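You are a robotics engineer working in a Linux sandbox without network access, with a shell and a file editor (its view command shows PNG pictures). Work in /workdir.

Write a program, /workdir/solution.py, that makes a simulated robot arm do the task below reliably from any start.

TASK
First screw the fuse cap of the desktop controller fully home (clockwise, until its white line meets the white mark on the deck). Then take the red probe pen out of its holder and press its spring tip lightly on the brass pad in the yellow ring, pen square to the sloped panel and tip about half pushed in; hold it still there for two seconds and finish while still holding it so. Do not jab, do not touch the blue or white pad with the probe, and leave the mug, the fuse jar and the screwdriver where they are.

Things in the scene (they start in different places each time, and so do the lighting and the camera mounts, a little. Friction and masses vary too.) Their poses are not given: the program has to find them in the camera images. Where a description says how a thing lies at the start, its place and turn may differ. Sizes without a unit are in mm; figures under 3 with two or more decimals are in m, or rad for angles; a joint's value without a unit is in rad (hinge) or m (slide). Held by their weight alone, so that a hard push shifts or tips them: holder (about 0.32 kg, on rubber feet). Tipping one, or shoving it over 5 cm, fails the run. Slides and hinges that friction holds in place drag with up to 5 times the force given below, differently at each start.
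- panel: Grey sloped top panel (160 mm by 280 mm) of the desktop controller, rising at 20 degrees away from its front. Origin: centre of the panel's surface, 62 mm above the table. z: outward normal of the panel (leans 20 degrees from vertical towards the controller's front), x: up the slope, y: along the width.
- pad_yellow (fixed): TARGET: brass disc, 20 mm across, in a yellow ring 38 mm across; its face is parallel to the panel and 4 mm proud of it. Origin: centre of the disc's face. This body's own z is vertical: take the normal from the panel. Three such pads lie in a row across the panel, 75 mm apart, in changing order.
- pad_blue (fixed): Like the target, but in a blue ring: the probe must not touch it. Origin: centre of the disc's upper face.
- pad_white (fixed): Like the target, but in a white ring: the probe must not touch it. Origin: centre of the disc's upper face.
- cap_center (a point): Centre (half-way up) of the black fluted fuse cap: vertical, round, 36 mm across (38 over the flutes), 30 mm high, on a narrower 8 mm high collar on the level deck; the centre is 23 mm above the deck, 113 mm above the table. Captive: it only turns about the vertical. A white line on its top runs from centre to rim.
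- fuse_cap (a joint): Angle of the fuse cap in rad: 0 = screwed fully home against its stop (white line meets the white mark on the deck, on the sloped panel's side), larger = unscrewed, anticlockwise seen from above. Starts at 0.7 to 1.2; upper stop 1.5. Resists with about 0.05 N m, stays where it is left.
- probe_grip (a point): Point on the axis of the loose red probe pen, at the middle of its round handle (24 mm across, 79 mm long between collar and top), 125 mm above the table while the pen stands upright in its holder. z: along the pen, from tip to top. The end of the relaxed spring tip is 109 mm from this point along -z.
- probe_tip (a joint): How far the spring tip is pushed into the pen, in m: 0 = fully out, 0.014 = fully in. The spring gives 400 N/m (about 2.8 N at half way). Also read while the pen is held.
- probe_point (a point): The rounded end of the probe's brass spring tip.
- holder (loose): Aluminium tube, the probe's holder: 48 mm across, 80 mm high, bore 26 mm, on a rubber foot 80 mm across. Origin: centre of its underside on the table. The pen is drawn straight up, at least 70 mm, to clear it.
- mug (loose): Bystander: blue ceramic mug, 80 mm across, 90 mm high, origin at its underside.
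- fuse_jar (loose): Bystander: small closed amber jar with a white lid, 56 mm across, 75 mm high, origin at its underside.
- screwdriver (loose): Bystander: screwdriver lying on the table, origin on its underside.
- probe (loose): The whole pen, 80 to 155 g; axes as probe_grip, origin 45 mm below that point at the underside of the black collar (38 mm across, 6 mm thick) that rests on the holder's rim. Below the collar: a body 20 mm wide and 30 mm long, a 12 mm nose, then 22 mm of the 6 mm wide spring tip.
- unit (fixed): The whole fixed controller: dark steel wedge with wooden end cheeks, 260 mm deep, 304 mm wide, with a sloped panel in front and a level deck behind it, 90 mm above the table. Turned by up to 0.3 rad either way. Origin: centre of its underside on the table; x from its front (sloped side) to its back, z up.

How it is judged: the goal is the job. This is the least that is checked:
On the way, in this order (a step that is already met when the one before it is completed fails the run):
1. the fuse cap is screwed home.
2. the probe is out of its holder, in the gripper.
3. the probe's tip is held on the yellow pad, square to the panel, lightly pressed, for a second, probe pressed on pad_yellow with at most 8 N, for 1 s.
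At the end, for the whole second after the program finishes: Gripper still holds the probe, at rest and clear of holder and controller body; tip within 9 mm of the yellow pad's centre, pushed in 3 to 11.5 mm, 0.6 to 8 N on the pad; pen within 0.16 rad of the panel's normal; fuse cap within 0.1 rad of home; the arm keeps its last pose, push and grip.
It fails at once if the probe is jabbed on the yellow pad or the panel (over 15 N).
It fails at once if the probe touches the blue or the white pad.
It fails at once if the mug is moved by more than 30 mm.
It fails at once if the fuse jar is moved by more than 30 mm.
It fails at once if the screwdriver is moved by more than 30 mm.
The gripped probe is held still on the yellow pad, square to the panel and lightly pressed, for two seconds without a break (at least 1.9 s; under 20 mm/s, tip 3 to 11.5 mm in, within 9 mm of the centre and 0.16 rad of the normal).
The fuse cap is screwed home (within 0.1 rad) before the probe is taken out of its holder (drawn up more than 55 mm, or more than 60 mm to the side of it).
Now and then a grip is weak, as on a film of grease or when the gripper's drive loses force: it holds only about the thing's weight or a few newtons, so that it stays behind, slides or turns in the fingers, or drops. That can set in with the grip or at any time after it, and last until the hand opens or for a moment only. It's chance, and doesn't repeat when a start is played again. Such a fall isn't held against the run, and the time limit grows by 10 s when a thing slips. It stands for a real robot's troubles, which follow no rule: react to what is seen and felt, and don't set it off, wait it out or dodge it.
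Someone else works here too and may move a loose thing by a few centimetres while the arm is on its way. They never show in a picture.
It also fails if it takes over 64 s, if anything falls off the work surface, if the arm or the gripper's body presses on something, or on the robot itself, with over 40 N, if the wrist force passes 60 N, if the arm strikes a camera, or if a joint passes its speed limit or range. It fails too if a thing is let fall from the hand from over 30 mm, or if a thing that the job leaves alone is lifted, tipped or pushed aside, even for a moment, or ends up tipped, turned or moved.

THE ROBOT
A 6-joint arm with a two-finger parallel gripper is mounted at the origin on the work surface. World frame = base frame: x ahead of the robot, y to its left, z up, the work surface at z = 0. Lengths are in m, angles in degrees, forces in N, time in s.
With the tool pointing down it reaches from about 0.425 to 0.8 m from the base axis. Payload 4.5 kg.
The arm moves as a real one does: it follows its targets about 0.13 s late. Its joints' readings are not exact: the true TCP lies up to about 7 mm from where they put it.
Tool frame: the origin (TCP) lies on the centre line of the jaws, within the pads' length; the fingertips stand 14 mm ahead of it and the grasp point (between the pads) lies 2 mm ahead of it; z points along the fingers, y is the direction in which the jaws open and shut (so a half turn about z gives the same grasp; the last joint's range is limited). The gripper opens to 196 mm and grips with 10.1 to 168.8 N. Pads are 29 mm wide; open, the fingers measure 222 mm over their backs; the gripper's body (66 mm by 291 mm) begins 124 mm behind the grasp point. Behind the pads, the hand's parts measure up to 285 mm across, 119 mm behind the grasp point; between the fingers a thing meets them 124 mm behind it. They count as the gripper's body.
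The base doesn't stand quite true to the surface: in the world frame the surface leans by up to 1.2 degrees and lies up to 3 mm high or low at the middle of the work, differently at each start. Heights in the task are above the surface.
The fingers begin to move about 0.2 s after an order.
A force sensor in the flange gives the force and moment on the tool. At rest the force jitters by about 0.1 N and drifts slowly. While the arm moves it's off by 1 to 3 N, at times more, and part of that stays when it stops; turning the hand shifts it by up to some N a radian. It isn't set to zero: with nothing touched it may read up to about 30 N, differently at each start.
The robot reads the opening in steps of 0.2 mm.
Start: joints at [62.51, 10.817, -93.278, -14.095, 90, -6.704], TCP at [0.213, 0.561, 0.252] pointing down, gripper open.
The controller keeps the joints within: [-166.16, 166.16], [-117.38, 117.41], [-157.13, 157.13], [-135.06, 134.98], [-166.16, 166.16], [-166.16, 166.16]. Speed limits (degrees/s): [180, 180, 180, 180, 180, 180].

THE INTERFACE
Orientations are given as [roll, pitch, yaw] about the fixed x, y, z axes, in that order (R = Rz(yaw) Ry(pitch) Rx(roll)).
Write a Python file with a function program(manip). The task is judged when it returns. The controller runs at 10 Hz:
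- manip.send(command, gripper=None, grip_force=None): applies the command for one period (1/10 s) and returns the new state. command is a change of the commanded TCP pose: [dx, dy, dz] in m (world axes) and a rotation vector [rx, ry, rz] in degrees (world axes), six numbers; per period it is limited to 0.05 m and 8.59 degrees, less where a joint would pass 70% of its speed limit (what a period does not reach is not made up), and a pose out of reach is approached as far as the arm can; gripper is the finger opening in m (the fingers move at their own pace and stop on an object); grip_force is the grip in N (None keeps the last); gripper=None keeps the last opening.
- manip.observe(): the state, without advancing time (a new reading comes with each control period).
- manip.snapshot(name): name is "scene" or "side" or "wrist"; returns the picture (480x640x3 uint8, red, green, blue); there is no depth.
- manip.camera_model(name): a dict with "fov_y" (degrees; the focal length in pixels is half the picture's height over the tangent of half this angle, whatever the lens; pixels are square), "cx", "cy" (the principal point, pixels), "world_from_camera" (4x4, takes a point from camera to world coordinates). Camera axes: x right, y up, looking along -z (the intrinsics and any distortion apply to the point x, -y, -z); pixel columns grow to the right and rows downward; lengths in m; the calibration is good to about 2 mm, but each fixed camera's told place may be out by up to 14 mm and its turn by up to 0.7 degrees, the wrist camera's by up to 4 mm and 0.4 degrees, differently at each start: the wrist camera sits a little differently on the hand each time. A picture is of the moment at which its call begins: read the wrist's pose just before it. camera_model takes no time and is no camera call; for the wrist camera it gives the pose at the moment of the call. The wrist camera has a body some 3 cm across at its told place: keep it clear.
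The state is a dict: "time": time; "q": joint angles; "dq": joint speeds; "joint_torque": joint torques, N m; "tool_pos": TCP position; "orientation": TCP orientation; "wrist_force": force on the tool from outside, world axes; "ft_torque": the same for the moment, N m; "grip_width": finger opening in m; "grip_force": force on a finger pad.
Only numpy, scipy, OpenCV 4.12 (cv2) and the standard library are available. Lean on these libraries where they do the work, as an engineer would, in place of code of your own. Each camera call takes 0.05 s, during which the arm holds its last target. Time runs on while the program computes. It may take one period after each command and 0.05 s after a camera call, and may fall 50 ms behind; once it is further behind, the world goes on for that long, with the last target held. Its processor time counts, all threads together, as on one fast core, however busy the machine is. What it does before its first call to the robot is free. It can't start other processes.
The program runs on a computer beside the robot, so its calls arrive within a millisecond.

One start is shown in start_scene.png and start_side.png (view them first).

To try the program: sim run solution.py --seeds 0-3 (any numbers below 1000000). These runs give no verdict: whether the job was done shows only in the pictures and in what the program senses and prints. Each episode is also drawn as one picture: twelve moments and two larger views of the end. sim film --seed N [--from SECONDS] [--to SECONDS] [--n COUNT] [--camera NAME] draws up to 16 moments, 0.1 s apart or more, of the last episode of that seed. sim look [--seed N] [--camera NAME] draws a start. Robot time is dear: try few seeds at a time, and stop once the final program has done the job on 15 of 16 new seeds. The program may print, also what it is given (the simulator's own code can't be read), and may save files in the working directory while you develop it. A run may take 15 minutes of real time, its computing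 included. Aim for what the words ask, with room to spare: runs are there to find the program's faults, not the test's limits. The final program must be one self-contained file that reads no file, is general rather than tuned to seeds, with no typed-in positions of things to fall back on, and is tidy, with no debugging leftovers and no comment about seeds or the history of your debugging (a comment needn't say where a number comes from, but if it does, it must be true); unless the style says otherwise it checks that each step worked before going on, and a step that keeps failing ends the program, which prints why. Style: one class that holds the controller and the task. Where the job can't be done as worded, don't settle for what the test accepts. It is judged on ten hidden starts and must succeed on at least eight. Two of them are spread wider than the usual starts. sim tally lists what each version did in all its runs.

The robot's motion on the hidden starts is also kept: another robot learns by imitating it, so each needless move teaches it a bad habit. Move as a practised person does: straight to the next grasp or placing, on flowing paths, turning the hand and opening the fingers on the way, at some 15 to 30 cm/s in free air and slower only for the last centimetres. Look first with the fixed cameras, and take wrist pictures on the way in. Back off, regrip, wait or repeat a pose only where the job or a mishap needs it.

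View /workdir/start_scene.png

View /workdir/start_side.png

```bash
cd /workdir; ls -la; sim --help; sim run --help; sim look --help; sim film --help; nproc; python3 -V
```

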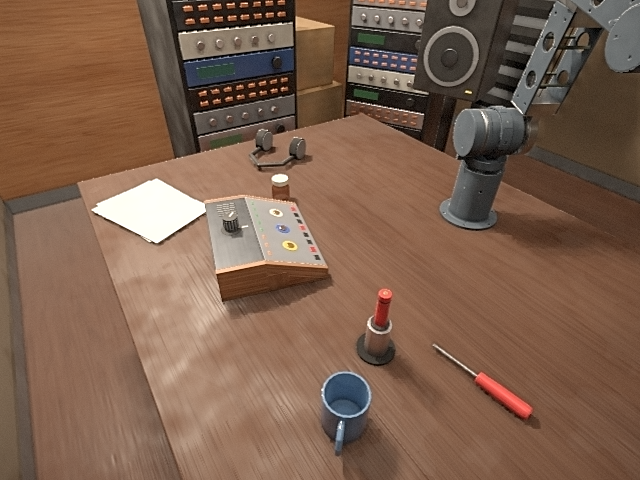

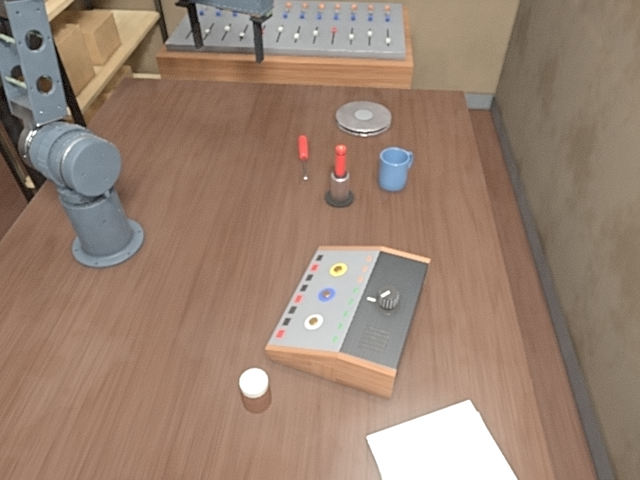

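```text
total 856
drwxr-xr-x  3 agent agent   4096 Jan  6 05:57 .
drwxr-xr-x 23 root  root    4096 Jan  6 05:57 ..
drwxr-xr-x  2 agent agent   4096 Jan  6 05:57 pics
-rw-r--r--  1 agent agent 451249 Jan  1  1970 start_scene.png
-rw-r--r--  1 agent agent 407478 Jan  1  1970 start_side.png
usage: sim [-h] {run,look,film,tally} ...

positional arguments:
  {run,look,film,tally}

options:
  -h, --help            show this help message and exit
usage: sim run [-h] [--seeds SEEDS] [--film] program

positional arguments:
  program

options:
  -h, --help     show this help message and exit
  --seeds SEEDS
  --film
usage: sim look [-h] [--seed SEED] [--camera CAMERA]

options:
  -h, --help       show this help message and exit
  --seed SEED
  --camera CAMERA
usage: sim film [-h] [--seed SEED] [--from START] [--to STOP] [--n N]
                [--camera CAMERA]

options:
  -h, --help       show this help message and exit
  --seed SEED
  --from START
  --to STOP
  --n N
  --camera CAMERA
4
Python 3.13.15
```

```bash
cd /workdir; mkdir -p d; cat > probe0.py <<'E'
import numpy as np, cv2, pickle, os, time
def program(manip):
    s=manip.observe(); print(s)
    out={'s':s}
    for n in ['scene','side','wrist']:
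        m=manip.camera_model(n); im=manip.snapshot(n); out[n]=(m,im); print(n,m)
    k=len([f for f in os.listdir('d') if f.startswith('st')])
    pickle.dump(out,open(f'd/st{k}.pkl','wb'))
E
sim run probe0.py --seeds 0; ls d pics; sim look --seed 1; sim look --seed 1 --camera wrist; sim tally
```

```text
seed 0: ran (1.45 s)
  peaks (forces smoothed over 0.04 s; joint_speed as a share of its limit): {'wrist_N': 0.03, 'joint_speed': 0.0}
  printed:
    {'time': 0.0, 'q': array([ 62.50932528,  10.84506008, -93.32069268, -14.07305076,
            90.00050153,  -6.70482837]), 'dq': array([ 0.07646295, -0.04634315, -0.10934497, -0.03011432, -0.12063588,
            0.00938511]), 'joint_torque': array([-1.42985053e-01, -3.76294869e+01,  2.91351133e+01, -8.17233965e+00,
           -3.73712054e-02,  2.71557831e-03]), 'tool_pos': array([0.21272568, 0.56058546, 0.25172089]), 'orientation': array([-1.79988679e+02,  9.20094451e-02,  6.92141623e+01]), 'wrist_force': array([ 3.18676639,  5.54851285, -9.25698638]), 'ft_torque': array([ 0.13662859, -0.17993687, -0.05933077]), 'grip_force': 0.0, 'grip_width': 0.196542}
    scene {'fov_y': 64.88358852869615, 'cx': 319.219911149198, 'cy': 241.34580208354768, 'world_from_camera': array([[-0.82368421, -0.36543658,  0.43359017,  0.91183284],
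           [ 0.56667096, -0.558381  ,  0.60588339,  0.51435675],
           [ 0.02069656,  0.74475954,  0.66701191,  0.69160618],
           [ 0.        ,  0.        ,  0.        ,  1.        ]])}
    side {'fov_y': 51.001037078638134, 'cx': 321.9358365329229, 'cy': 240.22983034950772, 'world_from_camera': array([[ 0.99477468, -0.07147572,  0.07290102,  0.62266255],
           [ 0.10208346,  0.68573773, -0.72065438, -0.85752851],
           [ 0.00151831,  0.72433072,  0.68945101,  0.88250062],
           [ 0.        ,  0.        ,  0.        ,  1.        ]])}
    wrist {'fov_y': 51.58822511461862, 'cx': 322.0773868005091, 'cy': 235.67428191972087, 'world_from_camera': array([[ 9.34826940e-01,  3.47083470e-01,  7.50443634e-02,
             2.35320653e-01],
           [-3.55103285e-01,  9.14009393e-01,  1.96184828e-01,
             6.32259017e-01],
           [-4.98742180e-04, -2.10047362e-01,  9.77691085e-01,
             4.82731421e-01],
           [ 0.00000000e+00,  0.00000000e+00,  0.00000000e+00,
             1.00000000e+00]])}
1 run
d:
st0.pkl

pics:
picture: /workdir/pics/look_1.png
picture: /workdir/pics/look_2.png
version 1, probe0.py: 1 runs, on seeds 0; peak wrist force 0 N, highest fall 0 mm, largest shift of a thing to be left alone 0 mm
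The program as it stands hasn't run.
```

```bash
cd /workdir; sim run probe0.py --seeds 1-11 | grep -E "^seed|'fov" | cut -c1-150; ls d pics; cat > mont.py <<'E'
import pickle,cv2,numpy as np
for n in ['scene','side','wrist']:
    ims=[pickle.load(open(f'd/st{k}.pkl','rb'))[n][1][...,::-1] for k in range(12)]
    cv2.imwrite(f'd/m_{n}.png',np.vstack([np.hstack(ims[i:i+3]) for i in range(0,12,3)]))
E
python3 mont.py
```

```text
seed 1: ran (1.45 s)
    scene {'fov_y': 64.88358852869615, 'cx': 319.219911149198, 'cy': 241.34580208354768, 'world_from_camera': array([[-0.80841341, -0.3677759 ,  0.459
    side {'fov_y': 51.001037078638134, 'cx': 321.9358365329229, 'cy': 240.22983034950772, 'world_from_camera': array([[ 0.99644264, -0.02419604,  0.08
    wrist {'fov_y': 51.58822511461862, 'cx': 322.0773868005091, 'cy': 235.67428191972087, 'world_from_camera': array([[ 9.34829072e-01,  3.47197251e-0
seed 2: ran (1.45 s)
    scene {'fov_y': 64.88358852869615, 'cx': 319.219911149198, 'cy': 241.34580208354768, 'world_from_camera': array([[-0.81845055, -0.38448253,  0.426
    side {'fov_y': 51.001037078638134, 'cx': 321.9358365329229, 'cy': 240.22983034950772, 'world_from_camera': array([[ 0.99575599, -0.07831995,  0.04
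    wrist {'fov_y': 51.58822511461862, 'cx': 322.0773868005091, 'cy': 235.67428191972087, 'world_from_camera': array([[ 9.34826826e-01,  3.47156698e-0
seed 3: ran (1.45 s)
    scene {'fov_y': 64.88358852869615, 'cx': 319.219911149198, 'cy': 241.34580208354768, 'world_from_camera': array([[-0.81801301, -0.39437013,  0.418
    side {'fov_y': 51.001037078638134, 'cx': 321.9358365329229, 'cy': 240.22983034950772, 'world_from_camera': array([[ 0.99530854, -0.08562689,  0.04
    wrist {'fov_y': 51.58822511461862, 'cx': 322.0773868005091, 'cy': 235.67428191972087, 'world_from_camera': array([[ 9.34823873e-01,  3.47093033e-0
seed 4: ran (1.45 s)
    scene {'fov_y': 64.88358852869615, 'cx': 319.219911149198, 'cy': 241.34580208354768, 'world_from_camera': array([[-0.80285405, -0.37095369,  0.466
    side {'fov_y': 51.001037078638134, 'cx': 321.9358365329229, 'cy': 240.22983034950772, 'world_from_camera': array([[ 0.98874248, -0.09415623,  0.11
    wrist {'fov_y': 51.58822511461862, 'cx': 322.0773868005091, 'cy': 235.67428191972087, 'world_from_camera': array([[ 9.34828198e-01,  3.47199613e-0
seed 5: ran (1.45 s)
    scene {'fov_y': 64.88358852869615, 'cx': 319.219911149198, 'cy': 241.34580208354768, 'world_from_camera': array([[-0.84270695, -0.33370955,  0.422
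    side {'fov_y': 51.001037078638134, 'cx': 321.9358365329229, 'cy': 240.22983034950772, 'world_from_camera': array([[ 0.99720707, -0.039041  ,  0.06
    wrist {'fov_y': 51.58822511461862, 'cx': 322.0773868005091, 'cy': 235.67428191972087, 'world_from_camera': array([[ 9.34827340e-01,  3.47201893e-0
seed 6: ran (1.45 s)
    scene {'fov_y': 64.88358852869615, 'cx': 319.219911149198, 'cy': 241.34580208354768, 'world_from_camera': array([[-0.82008386, -0.36851359,  0.437
    side {'fov_y': 51.001037078638134, 'cx': 321.9358365329229, 'cy': 240.22983034950772, 'world_from_camera': array([[ 0.99110288, -0.10201562,  0.08
    wrist {'fov_y': 51.58822511461862, 'cx': 322.0773868005091, 'cy': 235.67428191972087, 'world_from_camera': array([[ 9.34828974e-01,  3.47197022e-0
seed 7: ran (1.45 s)
    scene {'fov_y': 64.88358852869615, 'cx': 319.219911149198, 'cy': 241.34580208354768, 'world_from_camera': array([[-0.82014236, -0.38146278,  0.426
    side {'fov_y': 51.001037078638134, 'cx': 321.9358365329229, 'cy': 240.22983034950772, 'world_from_camera': array([[ 0.99673823, -0.04745949,  0.06
    wrist {'fov_y': 51.58822511461862, 'cx': 322.0773868005091, 'cy': 235.67428191972087, 'world_from_camera': array([[ 9.34825851e-01,  3.47086614e-0
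seed 8: ran (1.45 s)
    scene {'fov_y': 64.88358852869615, 'cx': 319.219911149198, 'cy': 241.34580208354768, 'world_from_camera': array([[-0.79673058, -0.37204646,  0.476
    side {'fov_y': 51.001037078638134, 'cx': 321.9358365329229, 'cy': 240.22983034950772, 'world_from_camera': array([[ 0.99394675, -0.06868701,  0.08
    wrist {'fov_y': 51.58822511461862, 'cx': 322.0773868005091, 'cy': 235.67428191972087, 'world_from_camera': array([[ 9.34827726e-01,  3.47200463e-0
seed 9: ran (1.45 s)
    scene {'fov_y': 64.88358852869615, 'cx': 319.219911149198, 'cy': 241.34580208354768, 'world_from_camera': array([[-0.83142841, -0.3407727 ,  0.438
    side {'fov_y': 51.001037078638134, 'cx': 321.9358365329229, 'cy': 240.22983034950772, 'world_from_camera': array([[ 9.91941608e-01, -8.97847494e-0
    wrist {'fov_y': 51.58822511461862, 'cx': 322.0773868005091, 'cy': 235.67428191972087, 'world_from_camera': array([[ 9.34828360e-01,  3.47199147e-0
seed 10: ran (1.45 s)
    scene {'fov_y': 64.88358852869615, 'cx': 319.219911149198, 'cy': 241.34580208354768, 'world_from_camera': array([[-0.83487974, -0.35604739,  0.419
    side {'fov_y': 51.001037078638134, 'cx': 321.9358365329229, 'cy': 240.22983034950772, 'world_from_camera': array([[ 0.99080456, -0.09813737,  0.09
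    wrist {'fov_y': 51.58822511461862, 'cx': 322.0773868005091, 'cy': 235.67428191972087, 'world_from_camera': array([[ 9.34828793e-01,  3.47077805e-0
seed 11: ran (1.45 s)
    scene {'fov_y': 64.88358852869615, 'cx': 319.219911149198, 'cy': 241.34580208354768, 'world_from_camera': array([[-0.83000787, -0.35969263,  0.426
    side {'fov_y': 51.001037078638134, 'cx': 321.9358365329229, 'cy': 240.22983034950772, 'world_from_camera': array([[ 0.99105747, -0.0986    ,  0.08
    wrist {'fov_y': 51.58822511461862, 'cx': 322.0773868005091, 'cy': 235.67428191972087, 'world_from_camera': array([[ 9.34824952e-01,  3.47090001e-0
d:
st0.pkl
st1.pkl
st10.pkl
st11.pkl
st2.pkl
st3.pkl
st4.pkl
st5.pkl
st6.pkl
st7.pkl
st8.pkl
st9.pkl

pics:
look_1.png
look_2.png
```

View /workdir/d/m_scene.png

View /workdir/d/m_side.png

View /workdir/d/m_wrist.png

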